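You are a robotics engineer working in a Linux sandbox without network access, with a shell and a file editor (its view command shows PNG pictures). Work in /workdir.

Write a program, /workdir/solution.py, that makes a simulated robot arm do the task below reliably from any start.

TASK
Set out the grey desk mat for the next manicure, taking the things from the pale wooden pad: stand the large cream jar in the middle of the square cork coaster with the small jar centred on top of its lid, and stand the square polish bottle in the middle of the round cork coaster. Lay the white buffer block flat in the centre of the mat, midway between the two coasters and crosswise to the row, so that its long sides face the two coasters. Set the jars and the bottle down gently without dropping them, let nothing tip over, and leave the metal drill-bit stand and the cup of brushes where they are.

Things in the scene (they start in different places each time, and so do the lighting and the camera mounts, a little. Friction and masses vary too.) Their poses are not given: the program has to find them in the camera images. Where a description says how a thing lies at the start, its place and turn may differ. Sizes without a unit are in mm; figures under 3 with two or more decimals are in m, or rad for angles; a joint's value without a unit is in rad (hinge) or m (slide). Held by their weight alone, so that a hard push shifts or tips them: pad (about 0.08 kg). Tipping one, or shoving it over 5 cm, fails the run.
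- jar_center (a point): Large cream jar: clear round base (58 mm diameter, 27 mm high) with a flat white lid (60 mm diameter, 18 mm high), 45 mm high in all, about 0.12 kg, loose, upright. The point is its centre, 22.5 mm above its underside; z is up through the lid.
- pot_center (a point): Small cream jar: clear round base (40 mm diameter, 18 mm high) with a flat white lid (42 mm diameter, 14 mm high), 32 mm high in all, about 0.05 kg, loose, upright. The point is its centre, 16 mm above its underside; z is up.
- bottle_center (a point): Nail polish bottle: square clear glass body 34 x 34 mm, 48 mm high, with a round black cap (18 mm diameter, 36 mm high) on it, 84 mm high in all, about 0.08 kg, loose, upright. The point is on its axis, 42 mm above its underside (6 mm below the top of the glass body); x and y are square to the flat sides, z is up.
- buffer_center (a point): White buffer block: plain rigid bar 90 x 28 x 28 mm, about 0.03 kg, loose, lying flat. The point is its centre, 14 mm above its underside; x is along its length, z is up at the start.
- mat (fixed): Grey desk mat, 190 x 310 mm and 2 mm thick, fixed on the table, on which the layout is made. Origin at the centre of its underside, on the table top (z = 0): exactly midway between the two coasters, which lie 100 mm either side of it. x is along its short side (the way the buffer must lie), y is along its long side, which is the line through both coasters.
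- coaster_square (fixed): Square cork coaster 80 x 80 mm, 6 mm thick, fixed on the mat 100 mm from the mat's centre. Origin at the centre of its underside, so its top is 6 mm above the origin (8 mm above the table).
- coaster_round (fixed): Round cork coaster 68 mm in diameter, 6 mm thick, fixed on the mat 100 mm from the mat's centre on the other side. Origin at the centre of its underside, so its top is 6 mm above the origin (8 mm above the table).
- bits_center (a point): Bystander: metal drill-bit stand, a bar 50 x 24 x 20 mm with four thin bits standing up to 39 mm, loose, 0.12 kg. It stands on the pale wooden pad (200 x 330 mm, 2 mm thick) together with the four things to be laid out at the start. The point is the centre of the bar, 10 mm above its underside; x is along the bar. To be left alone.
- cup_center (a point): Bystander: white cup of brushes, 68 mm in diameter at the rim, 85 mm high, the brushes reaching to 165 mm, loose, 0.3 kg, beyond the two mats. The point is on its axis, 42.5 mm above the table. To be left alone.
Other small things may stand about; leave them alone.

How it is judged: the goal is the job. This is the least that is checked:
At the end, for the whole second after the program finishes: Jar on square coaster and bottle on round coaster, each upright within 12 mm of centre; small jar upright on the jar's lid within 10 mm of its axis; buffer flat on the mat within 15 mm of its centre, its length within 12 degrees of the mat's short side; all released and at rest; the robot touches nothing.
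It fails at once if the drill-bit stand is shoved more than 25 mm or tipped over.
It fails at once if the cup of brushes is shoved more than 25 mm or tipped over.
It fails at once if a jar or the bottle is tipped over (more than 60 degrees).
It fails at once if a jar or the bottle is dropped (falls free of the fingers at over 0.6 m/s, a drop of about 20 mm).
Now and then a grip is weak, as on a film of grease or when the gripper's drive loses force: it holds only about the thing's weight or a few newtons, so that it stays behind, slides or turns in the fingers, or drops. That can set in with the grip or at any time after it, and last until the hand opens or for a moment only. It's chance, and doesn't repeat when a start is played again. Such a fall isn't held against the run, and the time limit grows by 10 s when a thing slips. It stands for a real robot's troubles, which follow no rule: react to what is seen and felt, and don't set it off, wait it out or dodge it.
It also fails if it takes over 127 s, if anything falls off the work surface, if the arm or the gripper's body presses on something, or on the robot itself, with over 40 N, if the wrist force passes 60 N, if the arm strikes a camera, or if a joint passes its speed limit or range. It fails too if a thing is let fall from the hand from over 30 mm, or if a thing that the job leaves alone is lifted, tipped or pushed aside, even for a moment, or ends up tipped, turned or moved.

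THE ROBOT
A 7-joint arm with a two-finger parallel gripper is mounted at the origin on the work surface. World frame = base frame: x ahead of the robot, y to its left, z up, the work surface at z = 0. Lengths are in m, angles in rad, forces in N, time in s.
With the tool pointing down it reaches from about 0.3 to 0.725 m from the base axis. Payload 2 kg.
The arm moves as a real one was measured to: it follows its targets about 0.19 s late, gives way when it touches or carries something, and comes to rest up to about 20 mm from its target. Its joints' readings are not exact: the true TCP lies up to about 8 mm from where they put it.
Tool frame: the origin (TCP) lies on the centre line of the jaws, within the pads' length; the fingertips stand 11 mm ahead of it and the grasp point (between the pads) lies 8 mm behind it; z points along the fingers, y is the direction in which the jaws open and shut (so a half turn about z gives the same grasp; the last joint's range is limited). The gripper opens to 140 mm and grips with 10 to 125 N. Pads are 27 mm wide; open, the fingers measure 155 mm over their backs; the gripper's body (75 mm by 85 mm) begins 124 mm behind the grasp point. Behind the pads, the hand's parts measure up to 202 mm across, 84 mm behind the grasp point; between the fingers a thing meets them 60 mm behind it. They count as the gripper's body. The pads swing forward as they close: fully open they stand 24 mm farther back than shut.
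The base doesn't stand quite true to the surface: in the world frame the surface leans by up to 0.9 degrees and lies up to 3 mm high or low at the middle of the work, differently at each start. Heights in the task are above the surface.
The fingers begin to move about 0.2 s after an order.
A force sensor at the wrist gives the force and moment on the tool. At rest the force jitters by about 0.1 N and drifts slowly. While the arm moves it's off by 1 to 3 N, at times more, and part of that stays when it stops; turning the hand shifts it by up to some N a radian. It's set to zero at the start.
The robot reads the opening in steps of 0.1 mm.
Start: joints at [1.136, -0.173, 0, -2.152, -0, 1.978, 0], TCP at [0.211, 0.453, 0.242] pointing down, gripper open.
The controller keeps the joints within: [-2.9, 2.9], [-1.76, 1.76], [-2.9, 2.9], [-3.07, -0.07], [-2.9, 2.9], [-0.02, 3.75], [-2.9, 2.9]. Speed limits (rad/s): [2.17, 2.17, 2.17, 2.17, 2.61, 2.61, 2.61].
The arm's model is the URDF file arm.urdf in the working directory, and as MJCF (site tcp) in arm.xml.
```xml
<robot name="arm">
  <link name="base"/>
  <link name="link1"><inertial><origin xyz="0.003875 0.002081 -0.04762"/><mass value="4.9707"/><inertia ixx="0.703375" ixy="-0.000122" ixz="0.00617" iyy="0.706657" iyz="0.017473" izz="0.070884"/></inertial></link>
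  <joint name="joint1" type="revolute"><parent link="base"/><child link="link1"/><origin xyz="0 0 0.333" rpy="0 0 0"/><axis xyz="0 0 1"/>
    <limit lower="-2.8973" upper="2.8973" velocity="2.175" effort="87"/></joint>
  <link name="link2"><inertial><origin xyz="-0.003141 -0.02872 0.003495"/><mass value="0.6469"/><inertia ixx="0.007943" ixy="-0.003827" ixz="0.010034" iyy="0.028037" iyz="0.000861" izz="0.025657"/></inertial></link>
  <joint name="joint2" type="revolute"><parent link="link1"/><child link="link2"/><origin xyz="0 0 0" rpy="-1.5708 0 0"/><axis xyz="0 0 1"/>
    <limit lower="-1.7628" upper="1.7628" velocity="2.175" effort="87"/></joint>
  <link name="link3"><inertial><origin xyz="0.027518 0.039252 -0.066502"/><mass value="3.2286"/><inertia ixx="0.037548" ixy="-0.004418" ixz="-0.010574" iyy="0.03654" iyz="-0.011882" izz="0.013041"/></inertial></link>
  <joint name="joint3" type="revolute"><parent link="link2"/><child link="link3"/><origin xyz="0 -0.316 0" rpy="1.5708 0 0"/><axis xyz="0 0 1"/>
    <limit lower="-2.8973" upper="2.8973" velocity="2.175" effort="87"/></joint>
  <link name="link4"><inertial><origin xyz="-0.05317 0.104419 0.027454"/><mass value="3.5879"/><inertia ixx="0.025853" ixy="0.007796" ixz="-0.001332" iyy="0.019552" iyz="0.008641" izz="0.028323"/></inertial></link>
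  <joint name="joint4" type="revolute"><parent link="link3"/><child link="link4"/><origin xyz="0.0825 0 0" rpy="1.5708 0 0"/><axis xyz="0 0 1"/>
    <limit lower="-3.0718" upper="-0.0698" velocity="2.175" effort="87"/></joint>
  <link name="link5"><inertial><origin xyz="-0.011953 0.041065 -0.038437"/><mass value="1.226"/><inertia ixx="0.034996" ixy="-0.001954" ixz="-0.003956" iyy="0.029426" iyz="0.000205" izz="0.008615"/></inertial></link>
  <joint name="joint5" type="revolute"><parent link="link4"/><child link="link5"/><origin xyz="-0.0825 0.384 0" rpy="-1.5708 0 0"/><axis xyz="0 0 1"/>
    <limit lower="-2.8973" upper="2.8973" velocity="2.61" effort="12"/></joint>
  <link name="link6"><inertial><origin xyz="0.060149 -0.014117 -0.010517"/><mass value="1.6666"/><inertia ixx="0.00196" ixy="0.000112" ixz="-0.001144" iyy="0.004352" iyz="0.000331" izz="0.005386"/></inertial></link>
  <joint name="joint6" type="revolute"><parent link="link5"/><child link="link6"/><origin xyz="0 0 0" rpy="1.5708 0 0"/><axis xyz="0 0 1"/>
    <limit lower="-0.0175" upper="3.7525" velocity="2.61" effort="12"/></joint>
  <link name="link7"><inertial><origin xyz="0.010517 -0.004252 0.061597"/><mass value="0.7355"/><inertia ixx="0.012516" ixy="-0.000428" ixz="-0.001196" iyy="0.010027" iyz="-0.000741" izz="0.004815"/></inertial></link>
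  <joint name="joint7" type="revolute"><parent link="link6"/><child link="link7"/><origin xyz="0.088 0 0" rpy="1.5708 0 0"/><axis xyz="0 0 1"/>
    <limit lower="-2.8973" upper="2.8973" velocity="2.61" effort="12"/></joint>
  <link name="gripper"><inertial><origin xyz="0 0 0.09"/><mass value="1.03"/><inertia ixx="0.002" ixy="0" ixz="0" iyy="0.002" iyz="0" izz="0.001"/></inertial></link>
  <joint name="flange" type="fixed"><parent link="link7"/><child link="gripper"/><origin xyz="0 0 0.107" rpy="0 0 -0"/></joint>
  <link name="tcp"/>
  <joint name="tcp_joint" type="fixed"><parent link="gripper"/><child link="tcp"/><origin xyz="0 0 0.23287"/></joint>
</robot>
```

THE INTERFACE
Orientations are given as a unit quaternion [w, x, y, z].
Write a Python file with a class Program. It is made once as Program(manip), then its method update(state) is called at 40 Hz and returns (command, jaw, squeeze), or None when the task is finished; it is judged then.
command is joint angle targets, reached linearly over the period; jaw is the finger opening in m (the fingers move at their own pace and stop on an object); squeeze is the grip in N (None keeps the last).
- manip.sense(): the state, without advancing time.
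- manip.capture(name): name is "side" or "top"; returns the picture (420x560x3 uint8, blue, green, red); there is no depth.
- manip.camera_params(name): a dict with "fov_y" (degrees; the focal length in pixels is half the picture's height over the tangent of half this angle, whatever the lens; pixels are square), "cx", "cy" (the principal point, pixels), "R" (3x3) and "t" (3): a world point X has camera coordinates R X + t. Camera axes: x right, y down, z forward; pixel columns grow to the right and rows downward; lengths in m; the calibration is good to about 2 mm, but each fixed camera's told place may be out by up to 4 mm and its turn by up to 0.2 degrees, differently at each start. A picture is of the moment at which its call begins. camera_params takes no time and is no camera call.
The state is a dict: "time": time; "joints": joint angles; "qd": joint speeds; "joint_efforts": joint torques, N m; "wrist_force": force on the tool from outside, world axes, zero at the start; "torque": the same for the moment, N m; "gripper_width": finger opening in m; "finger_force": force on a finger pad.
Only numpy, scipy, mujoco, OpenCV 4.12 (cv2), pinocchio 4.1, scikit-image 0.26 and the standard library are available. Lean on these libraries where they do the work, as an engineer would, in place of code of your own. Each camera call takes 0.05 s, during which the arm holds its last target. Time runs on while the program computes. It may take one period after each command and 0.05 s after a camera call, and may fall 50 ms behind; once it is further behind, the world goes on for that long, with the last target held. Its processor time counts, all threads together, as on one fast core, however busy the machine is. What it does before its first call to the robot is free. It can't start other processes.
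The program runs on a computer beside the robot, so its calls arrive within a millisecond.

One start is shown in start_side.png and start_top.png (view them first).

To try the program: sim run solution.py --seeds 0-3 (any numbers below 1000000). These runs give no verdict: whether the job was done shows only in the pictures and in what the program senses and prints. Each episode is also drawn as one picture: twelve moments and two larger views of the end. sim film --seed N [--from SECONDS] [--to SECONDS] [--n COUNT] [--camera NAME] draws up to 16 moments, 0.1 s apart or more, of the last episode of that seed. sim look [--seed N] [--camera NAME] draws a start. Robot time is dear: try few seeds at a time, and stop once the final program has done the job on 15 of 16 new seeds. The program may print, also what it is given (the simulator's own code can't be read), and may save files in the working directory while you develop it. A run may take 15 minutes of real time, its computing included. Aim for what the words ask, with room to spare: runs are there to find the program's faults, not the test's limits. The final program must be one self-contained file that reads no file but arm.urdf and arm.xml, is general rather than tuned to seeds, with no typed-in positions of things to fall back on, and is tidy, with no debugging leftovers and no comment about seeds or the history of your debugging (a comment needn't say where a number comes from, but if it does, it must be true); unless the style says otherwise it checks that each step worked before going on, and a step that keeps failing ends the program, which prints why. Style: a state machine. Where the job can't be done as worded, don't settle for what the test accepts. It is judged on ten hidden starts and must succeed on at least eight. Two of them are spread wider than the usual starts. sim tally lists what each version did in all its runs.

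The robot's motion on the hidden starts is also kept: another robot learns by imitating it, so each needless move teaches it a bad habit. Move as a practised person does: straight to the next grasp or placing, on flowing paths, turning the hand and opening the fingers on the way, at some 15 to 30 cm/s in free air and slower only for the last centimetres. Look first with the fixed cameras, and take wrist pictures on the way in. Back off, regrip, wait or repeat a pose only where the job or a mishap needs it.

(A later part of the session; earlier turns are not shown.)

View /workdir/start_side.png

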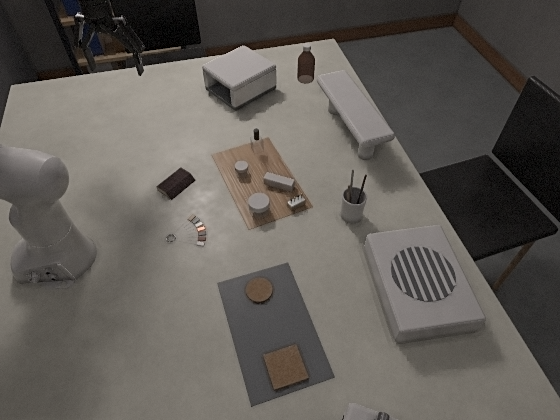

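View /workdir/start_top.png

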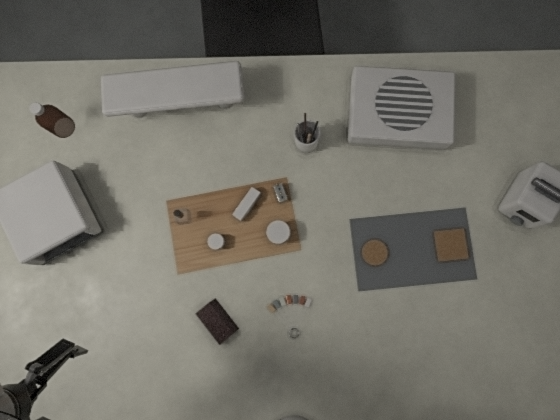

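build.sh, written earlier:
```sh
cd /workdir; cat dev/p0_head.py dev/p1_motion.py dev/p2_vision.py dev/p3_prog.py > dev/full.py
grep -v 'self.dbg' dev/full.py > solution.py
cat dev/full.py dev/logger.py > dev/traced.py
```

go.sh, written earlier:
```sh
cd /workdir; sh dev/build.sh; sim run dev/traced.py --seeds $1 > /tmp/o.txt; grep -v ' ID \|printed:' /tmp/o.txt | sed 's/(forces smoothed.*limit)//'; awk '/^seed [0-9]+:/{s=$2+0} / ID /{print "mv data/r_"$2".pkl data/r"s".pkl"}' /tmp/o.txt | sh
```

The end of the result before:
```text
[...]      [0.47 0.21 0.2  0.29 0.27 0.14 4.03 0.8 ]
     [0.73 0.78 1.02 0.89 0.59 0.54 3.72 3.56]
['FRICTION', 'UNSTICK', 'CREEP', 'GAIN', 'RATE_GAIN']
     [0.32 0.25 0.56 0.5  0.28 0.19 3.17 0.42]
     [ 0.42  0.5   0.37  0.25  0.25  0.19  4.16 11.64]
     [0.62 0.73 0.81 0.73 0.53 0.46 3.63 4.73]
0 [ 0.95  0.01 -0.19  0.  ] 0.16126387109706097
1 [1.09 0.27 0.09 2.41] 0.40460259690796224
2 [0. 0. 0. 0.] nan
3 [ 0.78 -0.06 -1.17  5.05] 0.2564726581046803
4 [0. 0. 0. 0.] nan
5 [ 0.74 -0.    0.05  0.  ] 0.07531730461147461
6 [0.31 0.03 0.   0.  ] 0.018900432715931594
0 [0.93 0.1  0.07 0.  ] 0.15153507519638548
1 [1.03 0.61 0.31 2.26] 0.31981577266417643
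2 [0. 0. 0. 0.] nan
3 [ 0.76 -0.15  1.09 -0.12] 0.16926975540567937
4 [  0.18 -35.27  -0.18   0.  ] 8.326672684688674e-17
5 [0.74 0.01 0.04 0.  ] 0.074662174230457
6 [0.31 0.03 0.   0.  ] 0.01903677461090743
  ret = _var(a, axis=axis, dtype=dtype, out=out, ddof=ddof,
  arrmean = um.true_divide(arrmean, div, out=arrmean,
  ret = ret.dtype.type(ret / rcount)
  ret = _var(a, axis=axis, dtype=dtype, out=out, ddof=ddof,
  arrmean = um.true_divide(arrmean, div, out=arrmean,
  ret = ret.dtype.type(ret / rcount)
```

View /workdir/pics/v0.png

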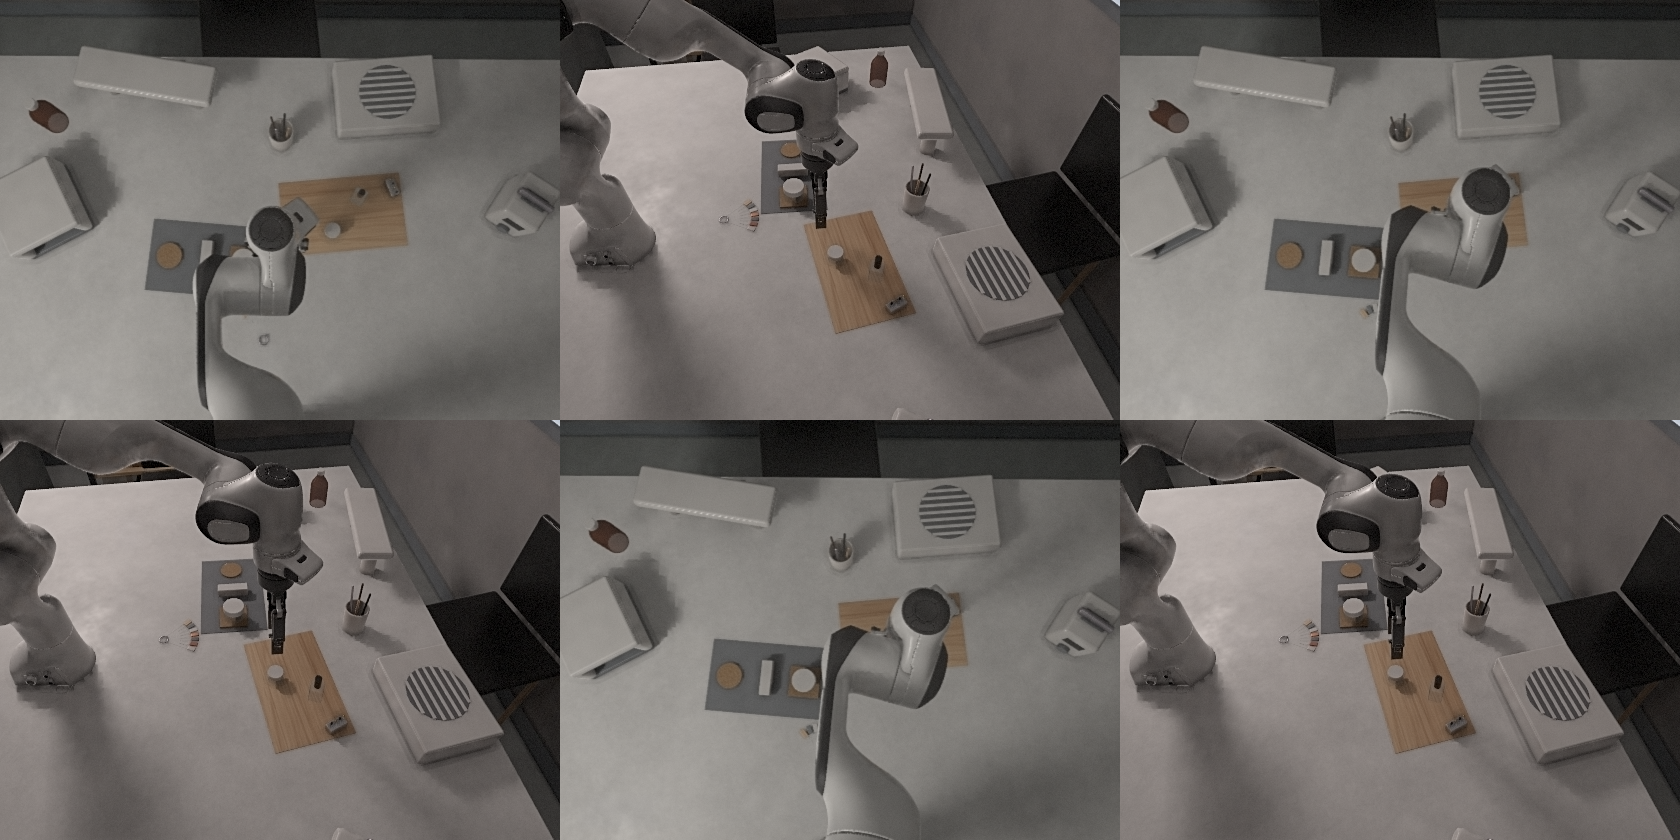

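```bash
cd /workdir; python - <<'E'
import sys; sys.path.insert(0,'dev'); from sub import sub
sub('dev/p1_motion.py',("0.5, 0.4, 2.0","0.7, 0.5, 2.0"),("5.0, 0.02","8.0, 0.016"))
sub('dev/p0_head.py',('''        links = [(shoulder, elbow, 0.085), (elbow, wrist, 0.085), (wrist, top, 0.075),
''','''        bulge = -0.08 * self.data.body("link6").xmat.reshape(3, 3)[:, 2]
        links = [(shoulder, elbow, 0.085), (elbow, wrist, 0.07), (wrist, top, 0.065),
                 ((elbow + wrist) / 2 + bulge, wrist + bulge, 0.05),
'''),("p + 0.17 * r[:, 2], 0.055)]","p + 0.17 * r[:, 2], 0.05)]"))
sub('dev/p3_prog.py',
("        self.unchecked = set()      # set down, but not yet seen there\n","        self.unchecked = {}         # set down but not yet seen there: the looks that failed\n"),
("            elif 0.5 < left < arc.arrival - 0.3:","            elif 0.4 < left < arc.arrival - 0.3:"),
('if left < 0.6 and name == "pot" and "jar" in self.unchecked:','if 0.25 < left < 0.4 and name == "pot" and self.unchecked.get("jar"):'),
("            widths.append(self.sensed[\"gripper_width\"])\n","            self.check_in_passing()\n            widths.append(self.sensed[\"gripper_width\"])\n"),
("self.unchecked.add(name)","self.unchecked[name] = 0"),
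('''        names = sorted(self.unchecked)[:1]
        if not names and picture.camera == "top" and self.in_place("jar") and not self.in_place("pot"):
            names = ["jar"]     # the small jar is aimed at it, and it is best measured from above
        for name in names:
            if self.confirm(name, [picture]):
                self.unchecked.discard(name)
''','''        balls = self.survey.robot(picture)
        name = next((name for name in self.unchecked if self.shows(picture, name, balls)), None)
        if name and self.confirm(name, [picture]):
            del self.unchecked[name]
        elif name:
            self.unchecked[name] += 1
        elif picture.camera == "top" and self.in_place("jar") and not self.in_place("pot"):
            self.confirm("jar", [picture])      # the small jar's target is best seen from above
'''),
('''        if self.unchecked and self.sensed["time"] > self.last_picture + 0.4:''','''        names = [name for name, failures in self.unchecked.items() if failures < 3]
        if names and self.sensed["time"] > self.last_picture + 0.3:'''),
("                if camera.sees(self.outline(min(self.unchecked)), balls).all():","                if self.shows(camera, names[0], balls, share=0.95):"),
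('''    def outline(self, name):
        """Points a little way round the top of a located thing."""
        mark = THINGS[name].mark
        rotation, origin = self.survey.frame(name)
        return (mark.rim(mark.high, step=0.02)[0] * [1.2, 1.2, 1]) @ rotation.T + origin
''','''    def shows(self, camera, name, balls, share=0.85):
        """Whether a camera has enough of a thing's top in sight past the robot."""
        mark = THINGS[name].mark
        rotation, origin = self.survey.frame(name)
        rim = mark.rim(mark.high, step=0.01)[0] @ rotation.T + origin
        return camera.sees(rim, balls).mean() >= share
'''),
("[p for p in pictures if p.sees(self.outline(name), survey.robot(p)).mean() > 0.9]","[p for p in pictures if self.shows(p, name, survey.robot(p))]"),
('''        """The nearest raised pose that leaves what is lost to both cameras, the rest to one."""
        spots = self.surroundings()
        outlines = [self.outline(name) for name in self.uncovered() if name not in self.lost]
''','''        """The nearest raised pose that shows what is in doubt to both cameras, the rest to one."""
        spots = self.surroundings()
        needs = {name: all if name in self.unchecked else any
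                 for name in self.uncovered() if name not in self.lost}
'''),
('''                    all(any(camera.sees(points, balls).all() for camera in self.cameras)
                        for points in outlines)):''','''                    all(need(self.shows(camera, name, balls, 1.0) for camera in self.cameras)
                        for name, need in needs.items())):'''),
("            balls = np.vstack(self.kin.balls(q, self.jaw))\n","            balls = np.vstack(self.kin.balls(q, self.jaw)) + [0, 0, 0, 0.005]\n"))
E
sh dev/go.sh 8-15; python dev/end.py 8 9 10 11 12 13 14 15; python dev/wk.py 8 9 10 11 12 13 14 15
```

View /workdir/pics/v0.png

```text
seed 8: ran (34.82 s, 0.44 s of it while the program computed)
  peaks : {'wrist_N': 6.3, 'joint_speed': 0.35}
    12.9 s: the grip on the small jar is weak
    Done. Seen off centre: large jar 1.2 mm, small jar 1.7 mm, polish bottle 2.0 mm, buffer 2.3 mm
    jar@8.2 dz0.0 F1.9 | pot@18.2 dz1.1 F2.0 | buffer@24.6 dz1.1 F3.5 | bottle@31.5 dz0.2 F3.0 | INSPECT@31.9 yaw 0.3 pics 24
seed 9: ran (32.04 s, 0.42 s of it while the program computed)
  peaks : {'wrist_N': 5.49, 'joint_speed': 0.32}
    Done. Seen off centre: large jar 1.2 mm, small jar 0.7 mm, polish bottle 1.9 mm, buffer 0.3 mm
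    buffer@7.2 dz0.1 F1.8 | jar@14.8 dz1.0 F3.4 | bottle@21.2 dz0.8 F3.2 | pot@28.8 dz0.8 F2.5 | INSPECT@29.1 yaw 0.0 pics 24
seed 10: ran (28.37 s, 0.47 s of it while the program computed)
  peaks : {'wrist_N': 6.55, 'joint_speed': 0.63}
    Done. Seen off centre: large jar 3.5 mm, small jar 3.9 mm, polish bottle 1.0 mm, buffer 2.1 mm
    bottle@7.2 dz0.6 F2.4 | buffer@12.8 dz1.4 F4.0 | jar@19.4 dz0.9 F4.6 | pot@25.3 dz1.3 F2.4 | INSPECT@25.6 yaw 1.6 pics 24
seed 11: ran (29.35 s, 0.42 s of it while the program computed)
  peaks : {'wrist_N': 5.69, 'joint_speed': 0.4}
    Done. Seen off centre: large jar 1.3 mm, small jar 2.9 mm, polish bottle 0.6 mm, buffer 0.7 mm
    bottle@7.2 dz0.7 F3.7 | buffer@13.6 dz1.3 F4.6 | jar@20.3 dz0.5 F2.2 | pot@26.1 dz0.0 F3.6 | INSPECT@26.4 yaw 0.3 pics 23
seed 12: ran (26.66 s, 0.46 s of it while the program computed)
  peaks : {'wrist_N': 7.19, 'joint_speed': 0.47}
    Done. Seen off centre: large jar 2.3 mm, small jar 3.0 mm, polish bottle 1.6 mm, buffer 2.6 mm
    bottle@6.9 dz1.3 F3.4 | buffer@13.2 dz0.4 F2.0 | jar@17.9 dz1.1 F3.3 | pot@23.4 dz1.4 F3.7 | INSPECT@23.7 yaw 0.5 pics 24
seed 13: ran (33.22 s, 0.54 s of it while the program computed)
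  peaks : {'wrist_N': 4.66, 'joint_speed': 0.28}
    Done. Seen off centre: large jar 1.1 mm, small jar 1.7 mm, polish bottle 2.3 mm, buffer 1.5 mm
    buffer@7.2 dz0.7 F6.3 | bottle@14.4 dz0.9 F2.4 | jar@22.4 dz0.8 F3.3 | pot@30.0 dz0.9 F2.3 | INSPECT@30.3 yaw 0.1 pics 24
seed 14: ran (25.57 s, 0.44 s of it while the program computed)
  peaks : {'wrist_N': 7.36, 'joint_speed': 0.45}
    Done. Seen off centre: large jar 2.9 mm, small jar 5.3 mm, polish bottle 2.0 mm, buffer 2.8 mm
    jar@5.9 dz0.5 F5.6 | buffer@10.5 dz0.3 F6.6 | pot@16.1 dz0.3 F3.0 | bottle@22.5 dz1.0 F3.3 | INSPECT@22.8 yaw 0.2 pics 24
seed 15: ran (31.85 s, 0.57 s of it while the program computed)
  peaks : {'wrist_N': 6.61, 'joint_speed': 0.72}
    5.4 s: the grip on the polish bottle is weak
    15.6 s: the grip on the buffer is weak
    Done. Seen off centre: large jar 1.2 mm, small jar 2.8 mm, polish bottle 2.0 mm, buffer 0.8 mm
    bottle@10.1 dz2.7 F3.8 | buffer@17.1 dz-2.3 F0.7 | jar@22.5 dz1.1 F1.8 | pot@28.8 dz1.2 F2.1 | INSPECT@29.1 yaw 0.3 pics 24
seed 8 drawn, picture: /workdir/pics/film_44_8.png
seed 9 drawn, picture: /workdir/pics/film_44_9.png
seed 10 drawn, picture: /workdir/pics/film_44_10.png
seed 11 drawn, picture: /workdir/pics/film_44_11.png
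seed 12 drawn, picture: /workdir/pics/film_44_12.png
seed 13 drawn, picture: /workdir/pics/film_44_13.png
seed 14 drawn, picture: /workdir/pics/film_44_14.png
seed 15 drawn, picture: /workdir/pics/film_44_15.png
8 run
8 21 22 dq [ 2.5  0.2  2.2 -4.7  2.2 -2.7 -0.4] table [-0.8  1.1 -0.2]
   jar     hand [1.2 0.4]  top n1 bad0 [-0.3 -1.1  9.3  9.8] ptp 0.0  side n0 bad0 
   pot     hand [ 1.3 -0.6]  top n5 bad0 [0.6 0.  8.8 8.8] ptp 0.3  side n1 bad0 [ 1.  -1.1  5.1  7.3] ptp 0.0
   bottle  hand [ 1.8 -0.2]  top n1 bad0 [ 3.5  1.1 11.  10. ] ptp 0.0  side n1 bad0 [1.5 0.6 5.6 8.9] ptp 0.0
   buffer  hand [1.7 0.3]  top n4 bad0 [ 2.2  0.5  8.3 10. ] ptp 0.2  side n1 bad0 [ 2.7  0.7  8.1 10. ] ptp 0.0
9 16 22 dq [ 4.1  2.5  5.5 -3.8  2.6 -2.2 -0.9] table [-0.8 -6.5 -4.7]
   jar     hand [1.8 0.2]  top n3 bad0 [0.8 1.  9.4 9. ] ptp 0.0  side n5 bad0 [ 1.6  0.2  9.4 10. ] ptp 0.1
   pot     hand [2.5 0.7]  top n1 bad0 [1.3 1.7 9.  7.9] ptp 0.0  side n1 bad0 [1.6 0.7 8.8 9.4] ptp 0.0
   bottle  hand [1.8 0.3]  top n2 bad0 [ 2.5 -3.9  9.4 10. ] ptp 1.4  side n3 bad0 [ 1.6  0.3  9.  10. ] ptp 0.6
   buffer  hand [0.5 0.1]  top n5 bad0 [-0.6  0.1  8.4  6.5] ptp 3.7  side n7 bad0 [ 0.1  0.1  8.3 10. ] ptp 0.4
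10 22 22 dq [ 1.7  1.7  3.8 -2.7  3.1 -3.5 -0.7] table [ 0.  -2.7  5.9]
   jar     hand [ 1.7 -0.6]  top n0 bad0   side n2 bad0 [ 3.6  0.8  9.4 10. ] ptp 0.1
   pot     hand [5.6 0.3]  top n1 bad0 [7.8 0.7 8.7 7.9] ptp 0.0  side n1 bad0 [ 7.3  2.3  9.6 10. ] ptp 0.0
   bottle  hand [1.  1.2]  top n6 bad0 [ 0.4  0.6  7.3 10. ] ptp 8.0  side n3 bad0 [-0.2  1.1  9.4  9.6] ptp 0.1
   buffer  hand [2.  0.1]  top n4 bad0 [ 1.   1.4  8.5 10. ] ptp 0.1  side n2 bad0 [0.2 2.5 8.  9.8] ptp 0.4
11 16 21 dq [ 3.2 -0.3  4.  -4.8  0.  -5.3 -0.6] table [-1.   0.5 -3.4]
   jar     hand [ 2.  -1.3]  top n0 bad0   side n0 bad0 
   pot     hand [ 2.2 -2.3]  top n1 bad0 [ 2.7 -2.4  9.1  9.4] ptp 0.0  side n1 bad0 [ 2.7 -1.6  9.4 10. ] ptp 0.0
   bottle  hand [ 0.5 -0.3]  top n7 bad0 [-0.5 -0.3  7.7 10. ] ptp 0.2  side n3 bad0 [-0.4 -0.3 10.3 10. ] ptp 1.0
   buffer  hand [ 1.5 -0.9]  top n5 bad0 [ 0.2 -1.1  8.8  9.8] ptp 0.1  side n1 bad0 [0.5 0.  8.5 9.3] ptp 0.0
12 21 22 dq [ 4.2  0.7  4.3 -3.5  3.2 -1.7 -0.3] table [-0.4  3.3 -2. ]
   jar     hand [2.2 0.5]  top n1 bad0 [ 2.   1.   9.8 10. ] ptp 0.0  side n2 bad0 [2.5 1.4 8.8 9.8] ptp 0.1
   pot     hand [4.4 1.4]  top n1 bad0 [6.5 2.2 8.5 5.6] ptp 0.0  side n1 bad0 [4.2 2.7 8.1 9.4] ptp 0.0
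   bottle  hand [1.3 1.3]  top n7 bad0 [ 2.7 -3.1  9.   9.3] ptp 0.4  side n9 bad0 [ 1.3  3.5 10.8 10. ] ptp 0.2
   buffer  hand [1.7 0.2]  top n4 bad0 [ 1.7  1.4  8.5 10. ] ptp 0.2  side n7 bad0 [ 2.5  1.7  8.9 10. ] ptp 0.1
13 20 22 dq [ 3.7  0.5  4.  -2.   1.1 -3.  -0.3] table [ 0.3 -6.4  5.4]
   jar     hand [ 1.7 -0.1]  top n1 bad0 [ 0.4  1.1  9.7 10. ] ptp 0.0  side n2 bad0 [0.6 0.6 8.4 9.5] ptp 0.0
   pot     hand [2.5 0.6]  top n1 bad0 [2.6 1.8 9.1 8.2] ptp 0.0  side n1 bad0 [0.8 2.6 6.1 7.6] ptp 0.0
   bottle  hand [ 1.5 -0.3]  top n5 bad0 [ 2.3  0.5  6.1 10. ] ptp 0.2  side n7 bad0 [ 2.1  1.6  9.  10. ] ptp 0.1
   buffer  hand [1.  0.4]  top n6 bad0 [0.9 2.4 9.1 7.9] ptp 1.0  side n8 bad0 [ 0.9  1.2  9.  10. ] ptp 0.2
14 22 22 dq [ 4.8  1.5  4.5 -3.1  1.3 -3.1 -0.4] table [-0.7  1.  -1.9]
   jar     hand [1.7 1. ]  top n0 bad0   side n4 bad0 [2.1 1.3 6.6 7.2] ptp 0.2
   pot     hand [4.9 2.5]  top n2 bad0 [7.1 2.7 8.2 7.8] ptp 0.8  side n3 bad0 [5.7 1.5 5.6 7.2] ptp 1.7
   bottle  hand [1.2 0.2]  top n1 bad0 [ 3.  -3.4  9.8  8.5] ptp 0.0  side n1 bad0 [ 2.   1.7 10.8 10. ] ptp 0.0
   buffer  hand [1.8 0.1]  top n3 bad0 [ 2.5  0.2  8.8 10. ] ptp 0.1  side n5 bad0 [ 2.5 -0.1  8.8 10. ] ptp 0.8
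15 19 22 dq [ 2.6  1.6  3.6 -4.6 -1.  -4.1 -0.6] table [-2.4  2.6  7.2]
   jar     hand [ 1.8 -0.8]  top n2 bad0 [ 1.3 -0.1  9.5 10. ] ptp 0.2  side n0 bad0 
   pot     hand [ 3.6 -0.9]  top n0 bad1   side n1 bad0 [ 3.8  0.8  9.2 10. ] ptp 0.0
   bottle  hand [1.2 1.2]  top n8 bad0 [-0.2  0.7  5.3 10. ] ptp 0.2  side n3 bad0 [-0.3  1.5 13.9 10. ] ptp 0.9
   buffer  hand [1.4 0. ]  top n6 bad0 [-0.7  1.   9.1 10. ] ptp 0.6  side n1 bad0 [ 0.1  1.1  9.1 10. ] ptp 0.0
15 buffer RELEASE t 13.4833 15.6333 17.1083
  ff [30.2 30.2 30.2 14.1  7.4  6.4  5.8  5.5  5.5  5.4  5.4  5.4  5.4  5.4  5.4  5.4  5.4  5.4  5.4  5.4  5.4  5.4  5.4]
  w  [26.5 26.5 26.5 27.3 27.7 27.7 27.8 27.8 27.8 27.8 27.8 27.8 27.8 27.8 27.8 27.8 27.8 27.8 27.8 27.8 27.8 27.8 27.8]
  dz [51.4 50.  48.4 46.7 44.8 42.8 40.6 38.2 35.8 33.5 31.3 29.2 27.3 25.6 24.2 23.  21.9 21.1 16.3 11.8  8.4  4.9  1.6]
  dx [291.2 296.1 300.9 305.5 309.7 313.4 316.5 319.  320.8 322.  322.7 323.  323.  323.  322.9 322.9 323.  323.  323.7 323.7 323.7 323.7 323.7]
```

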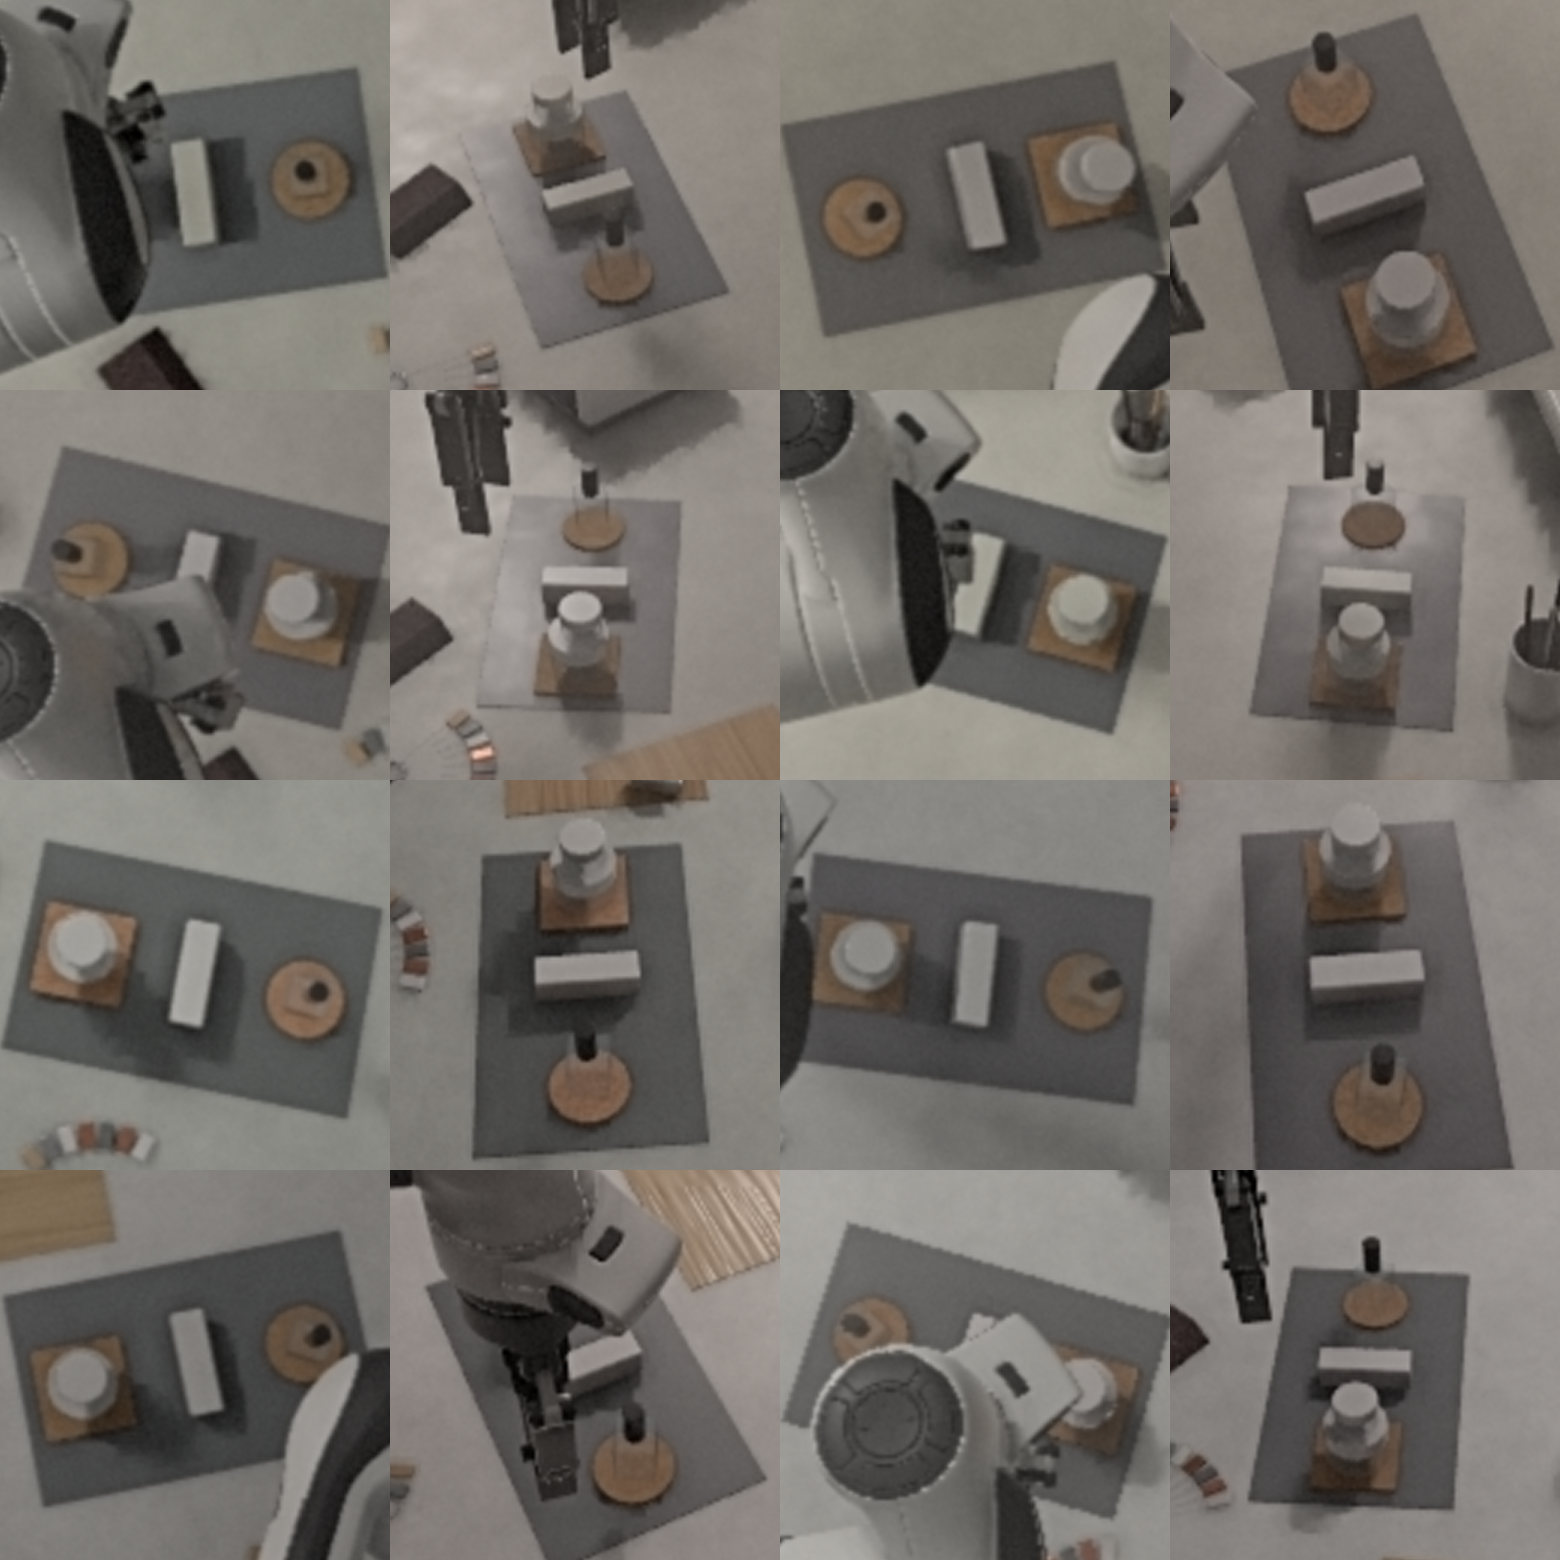

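```bash
cd /workdir; python dev/pl.py 15 0 19; python dev/ct.py 10 12 14 | grep -v '^   '
cat > dev/sf.py <<'E'
exec(open('dev/tv.py').read().split("if __name__")[0])
ims=[]
for s in sys.argv[1:]:
    log,pics=pickle.load(open(f'data/r{s}.pkl','rb')); PP=[Picture(n,im,P,st) for n,st,im,P in pics]
    S=Survey(kin);S.find_scene(PP[:2]); o=[]; pos=[]
    for p in PP[2:]:
        S.dbg2=-1; ok=S.sight_robot(p); o.append('%s%.1f%s'%(p.camera[0],S.dbg2,'' if ok else '!'))
        if not ok and S.dbg2>0:
            fr=(kin.hand if p.camera=='side' else kin.wrist_cap)(p.joints); u=S.project(p,fr[1][None])[0];Z=4;half=33
            ims.append(cv2.warpAffine(p.image,np.array([[Z,0,Z*half-Z*u[0]],[0,Z,Z*half-Z*u[1]]]),(2*Z*half,)*2).clip(0,255).astype('uint8'))
    print(s,' '.join(o))
ims+=[ims[0]*0]*(-len(ims)%6)
cv2.imwrite('pics/v0.png',np.vstack([np.hstack(ims[i:i+6]) for i in range(0,len(ims),6)]))
E
python dev/sf.py 2 5 8 9 11 13 15
```

View /workdir/pics/p.png

View /workdir/pics/v0.png

```text
dt {np.float64(0.025): np.int64(698), np.float64(0.075): np.int64(12)}
10 bottle RELEASE t4.3-7.2 ff 29.4 29.2 w 16.3 16.3 16.3 grip err [0.2 0.8 0.5] end err [ 0.7 -0.2]
10 buffer RELEASE t10.4-12.8 ff 30.3 30.3 w 26.6 26.6 26.6 grip err [0.5 0.7 1.1] end err [1.  0.1]
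10 jar RELEASE t16.5-19.4 ff 30.8 30.8 w 58.6 58.6 58.6 grip err [0.6 0.3 0.9] end err [ 1.1 -0.4]
10 pot RELEASE t22.6-25.3 ff 30.0 29.7 w 40.2 40.2 40.2 grip err [0.5 0.2 0.8] end err [ 1.7 -0.3]
12 bottle RELEASE t3.4-6.9 ff 29.5 29.5 w 16.3 16.3 16.3 grip err [-0.2  0.1  0.7] end err [0.8 0.4]
12 buffer RELEASE t10.4-13.2 ff 30.3 30.3 w 26.6 26.6 26.6 grip err [ 0.5 -0.5  0.9] end err [1.3 0.1]
12 jar RELEASE t16.0-17.9 ff 30.5 30.5 w 58.6 58.6 58.6 grip err [ 1.  -0.4  0.9] end err [1.  0.7]
12 pot RELEASE t20.9-23.4 ff 29.9 29.7 w 40.2 40.2 40.2 grip err [ 0.7 -0.2  0.8] end err [0.9 0.6]
14 jar RELEASE t3.7-5.9 ff 30.9 30.9 w 58.5 58.5 58.5 grip err [0.5 0.6 1.1] end err [0.8 0.6]
14 buffer RELEASE t8.4-10.5 ff 30.3 30.3 w 26.6 26.6 26.6 grip err [ 0.2 -0.   0.7] end err [0.9 0.3]
14 pot RELEASE t13.6-16.1 ff 30.1 29.7 w 40.2 40.2 40.2 grip err [ 0.6 -0.2  0.9] end err [1.6 0.6]
14 bottle RELEASE t19.2-22.5 ff 29.4 29.3 w 16.2 16.2 16.3 grip err [-0.1 -0.5  0.5] end err [1.2 0.3]
2 s0.9 t0.9 s1.0 t0.8 s0.8 s1.0 t1.0 s1.0 t0.9 s0.6 t1.0 t1.0 s0.7 t0.7 s0.6 t0.8 t1.0 s0.7 t0.9 s0.6 t-1.0! s0.7
5 s1.0 t-1.0! s1.0 t1.0 s0.6 s0.8 t1.0 s0.7 t1.0 s0.7 s-1.0! t1.0 s0.7 t1.0 s0.7 s0.7 t1.0 s0.8 t1.0 s0.6 t1.0 s0.7 t1.0 s1.0
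8 s1.0 t1.0 s0.9 t0.9 s0.8 s1.0 t1.0 s-1.0! t0.9 s0.8 s0.8 t0.9 s0.8 t0.9 s0.5 t0.9 t1.0 s0.8 t0.7 s0.7 t0.9 s0.8
9 s1.0 t-1.0! s0.8 t1.0 s0.7 s-1.0! t0.8 s1.0 t1.0 s-1.0! s-1.0! t0.8 s0.8 t0.7 s0.7 s0.9 t1.0 s0.9 t1.0 s0.7 t-1.0! s-1.0!
11 s0.8 t0.9 s0.7 t0.5 s0.7 s0.9 t0.6 s0.3! t0.5 s0.6 t0.6 t0.7 s-1.0! t0.3! s0.6 t0.8 s0.4! t0.2! s0.7 t1.0 s0.7
13 s1.0 t-1.0! s1.0 t1.0 s0.6 s0.8 t1.0 s0.6 t1.0 s0.7 s-1.0! t1.0 s0.7 t1.0 s0.6 s0.7 t1.0 s0.8 t1.0 s0.7 t1.0 s1.0
15 s0.6 t0.7 s0.5 t0.6 s0.7 s0.9 t0.6 s0.5 t0.5 s0.7 t0.6 t0.6 s0.5 t0.3! s0.7 t0.7 t0.7 s-1.0! t0.2! s0.6 t1.0 s0.7
```

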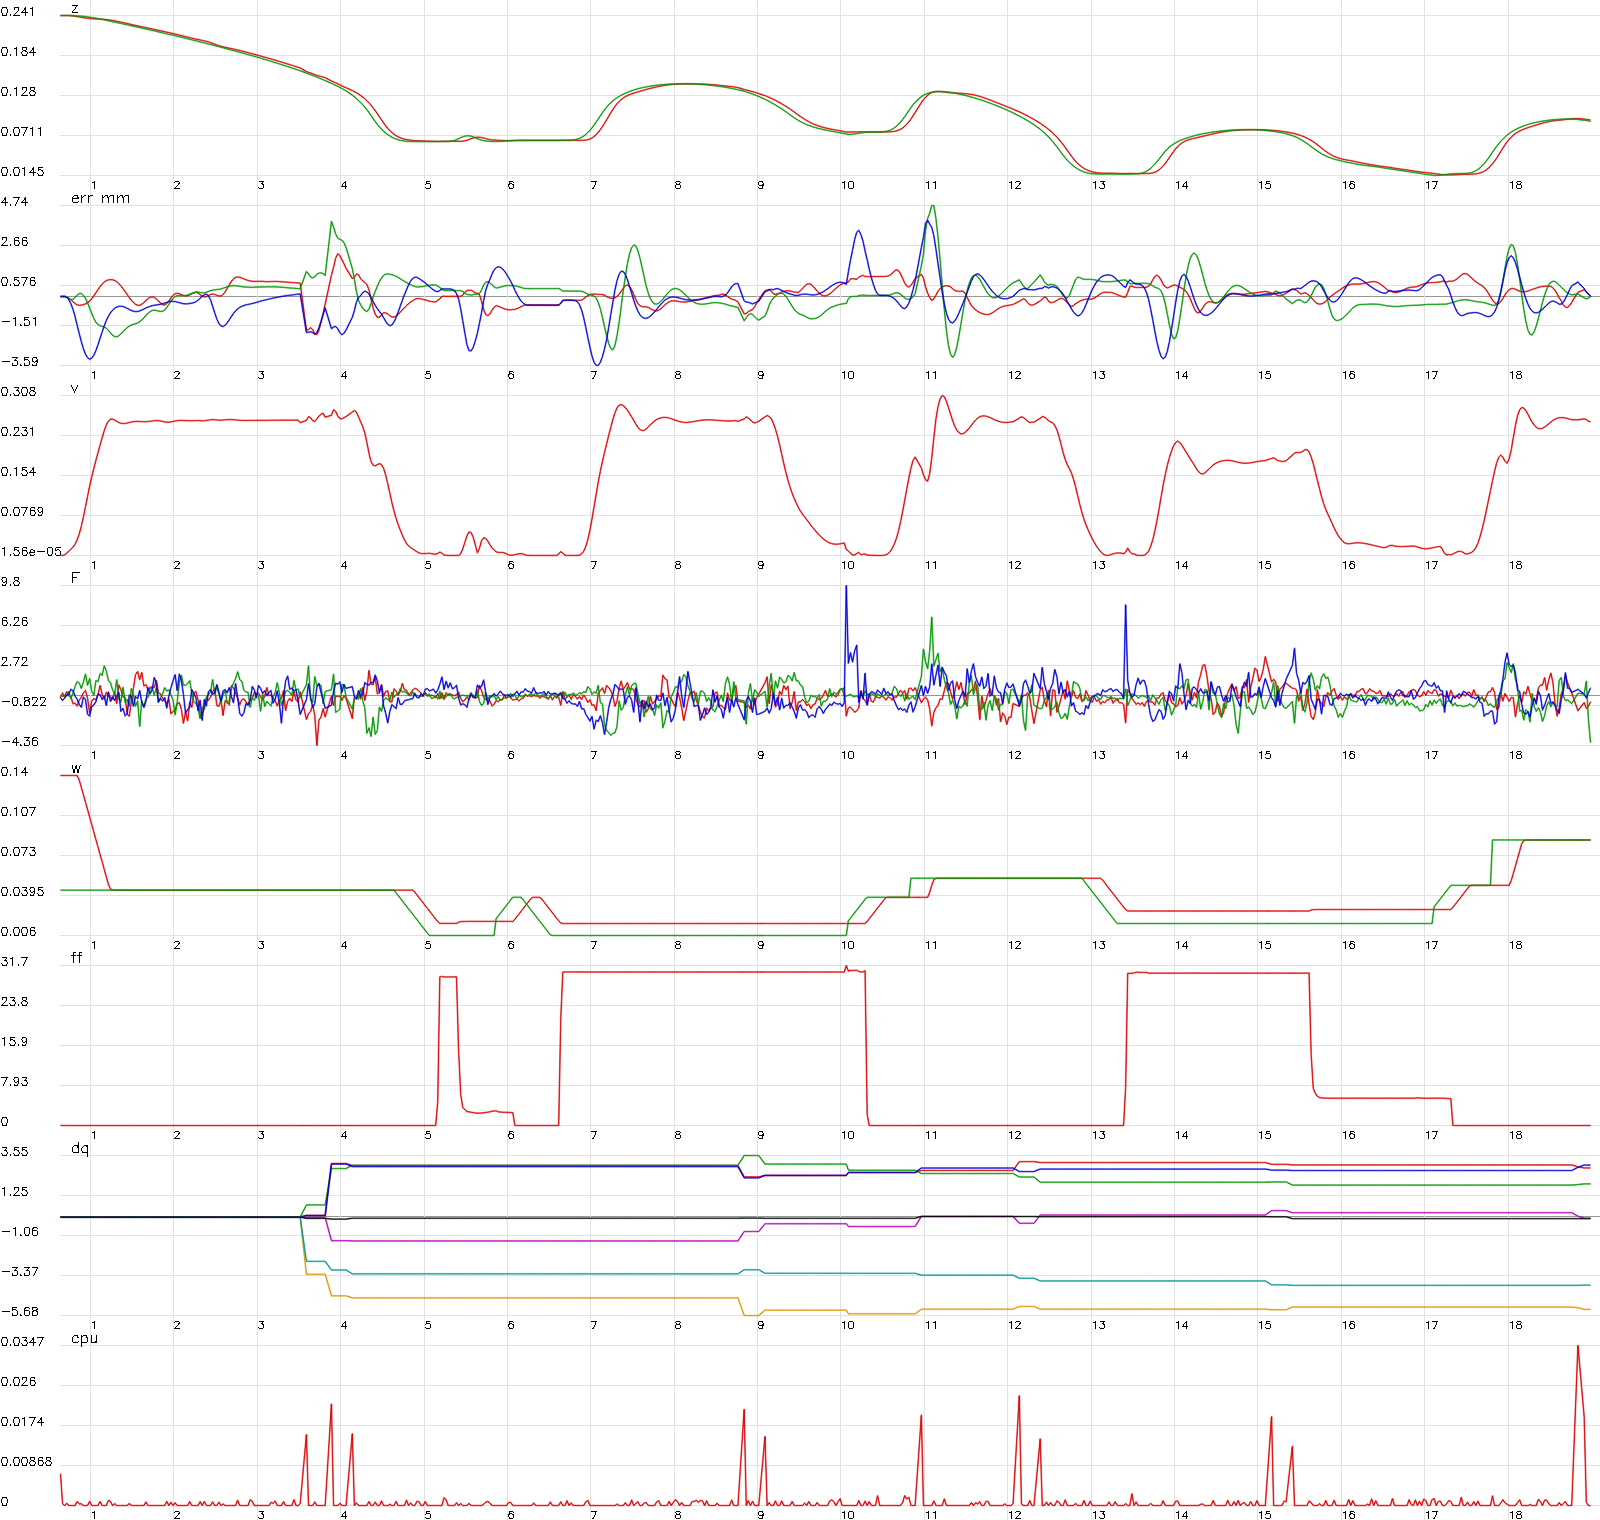

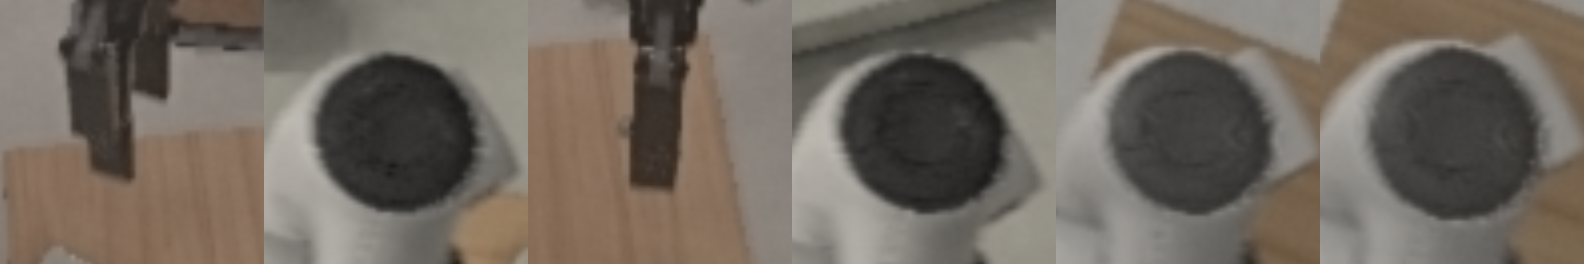

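```bash
cd /workdir; python - <<'E'
import sys; sys.path.insert(0,'dev'); from sub import sub
sub('dev/p1_motion.py',('''        urge = error.copy()
        urge[self.STRONG] = np''','''        error[self.STRONG] = np'''),("self.UNSTICK * urge","self.UNSTICK * error"),("np.arange(-0.08, times[-1] + 0.08, 0.005)","np.arange(-0.1, times[-1] + 0.1, 0.005)"),("timed, 9,","timed, 11,"))
sub('dev/p0_head.py',('''                 (top + 0.04 * r[:, 2], p + 0.17''','''                 (p + r @ [0.0, 0.0, 0.26], p + r @ [0.045, -0.045, 0.26], 0.04),
                 (top + 0.04 * r[:, 2], p + 0.17'''))
sub('dev/ts2.py',("base=dict(GAIN=.5,RATE_GAIN=.4,SUM_GAIN=2.,UNSTICK=5.,CREEP=.02","base=dict(GAIN=.7,RATE_GAIN=.5,SUM_GAIN=2.,UNSTICK=8.,CREEP=.016"),("for ch in [{},","for ch in [{},{'GAIN':.5},{'SUM_GAIN':3}] or [{},"))
E
python dev/ts2.py
cat > dev/faultA.py <<'E'
_Q=Program
class Program(_Q):
    def target(s,name):
        p,b=super().target(name)
        if s.state==State.CARRY and name==s.name and s.tries[name]==1:
            p=p+np.array({'jar':[.045,.005,0],'bottle':[-.06,.01,0],'buffer':[.03,0,.4],'pot':[.011,0,0]}[name])
        return p,b
E
cat > dev/faultB.py <<'E'
_Q=Program
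class Program(_Q):
    seen=None
    def update(s,st):
        if s.seen is None: s.seen={}
        if s.state==State.CARRY and s.name not in s.seen and s.clock>FRAC[s.name]*s.arc.arrival: s.seen[s.name]=st['time']
        on=s.state==State.CARRY and st['time']<s.seen.get(s.name,-9)+.55
        if on: st=dict(st,finger_force=30.)
        r=super().update(st)
        if r and s.state==State.CARRY and st['time']<s.seen.get(s.name,-9)+.25: r=(r[0],THINGS[s.name].grip_width+.003,r[2])
        return r
FRAC={'jar':.35,'pot':.45,'bottle':.4,'buffer':.55}
E
cat > dev/gof.sh <<'E'
cd /workdir; sh dev/build.sh; cat dev/traced.py dev/fault$2.py > dev/faulty.py; sim run dev/faulty.py --seeds $1 > /tmp/o.txt; grep -v ' ID \|printed:' /tmp/o.txt | sed 's/(forces smoothed.*limit)//'; awk '/^seed [0-9]+:/{s=$2+0} / ID /{print "mv data/r_"$2".pkl data/rf"s".pkl"}' /tmp/o.txt | sh
E
sh dev/gof.sh 16 A; sh dev/gof.sh 17 B
```

```text
[]
     [0.66 0.21 0.85 0.84 0.3  0.34 3.21 1.87]
     [0.36 0.34 0.35 0.23 0.6  0.18 3.85 1.69]
     [0.9  0.73 1.06 1.18 0.32 0.69 4.21 1.89]
['GAIN']
     [0.74 0.24 0.83 1.02 0.42 0.39 3.27 1.79]
     [0.2  0.14 0.14 0.33 0.25 0.11 4.16 0.65]
     [1.04 0.78 1.25 1.3  0.48 0.73 4.05 2.43]
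['SUM_GAIN']
     [0.64 0.37 0.88 0.64 0.46 0.26 3.53 1.92]
     [0.53 0.4  0.38 0.34 0.69 0.24 3.86 3.83]
     [1.15 0.56 1.12 1.39 0.27 0.54 5.22 2.43]
seed 16: ran (39.17 s, 0.77 s of it while the program computed)
  peaks : {'wrist_N': 6.01, 'joint_speed': 0.45}
    12.2 s: the grip on the buffer is weak
    Stopped: cannot find the small jar standing upright
    bottle@8.0 dz-0.5 F2.8 | buffer@16.4 dz3.5 F2.4 | jar@23.7 dz2.2 F2.2 | pot@30.8 dz3.1 F5.3 | INSPECT@31.1 yaw 0.2 pics 44
seed 16 drawn, picture: /workdir/pics/film_45_16.png
1 run
seed 17: ran (12.7 s, 0.57 s of it while the program computed)
  peaks : {'wrist_N': 4.24, 'joint_speed': 0.31}
    7.0 s: the large jar is not in the hand
    Stopped: cannot find the large jar standing upright
    INSPECT@7.3 yaw 17.9 pics 11
seed 17 drawn, picture: /workdir/pics/film_46_17.png
1 run
```

View /workdir/pics/film_45_16.png

View /workdir/pics/film_46_17.png

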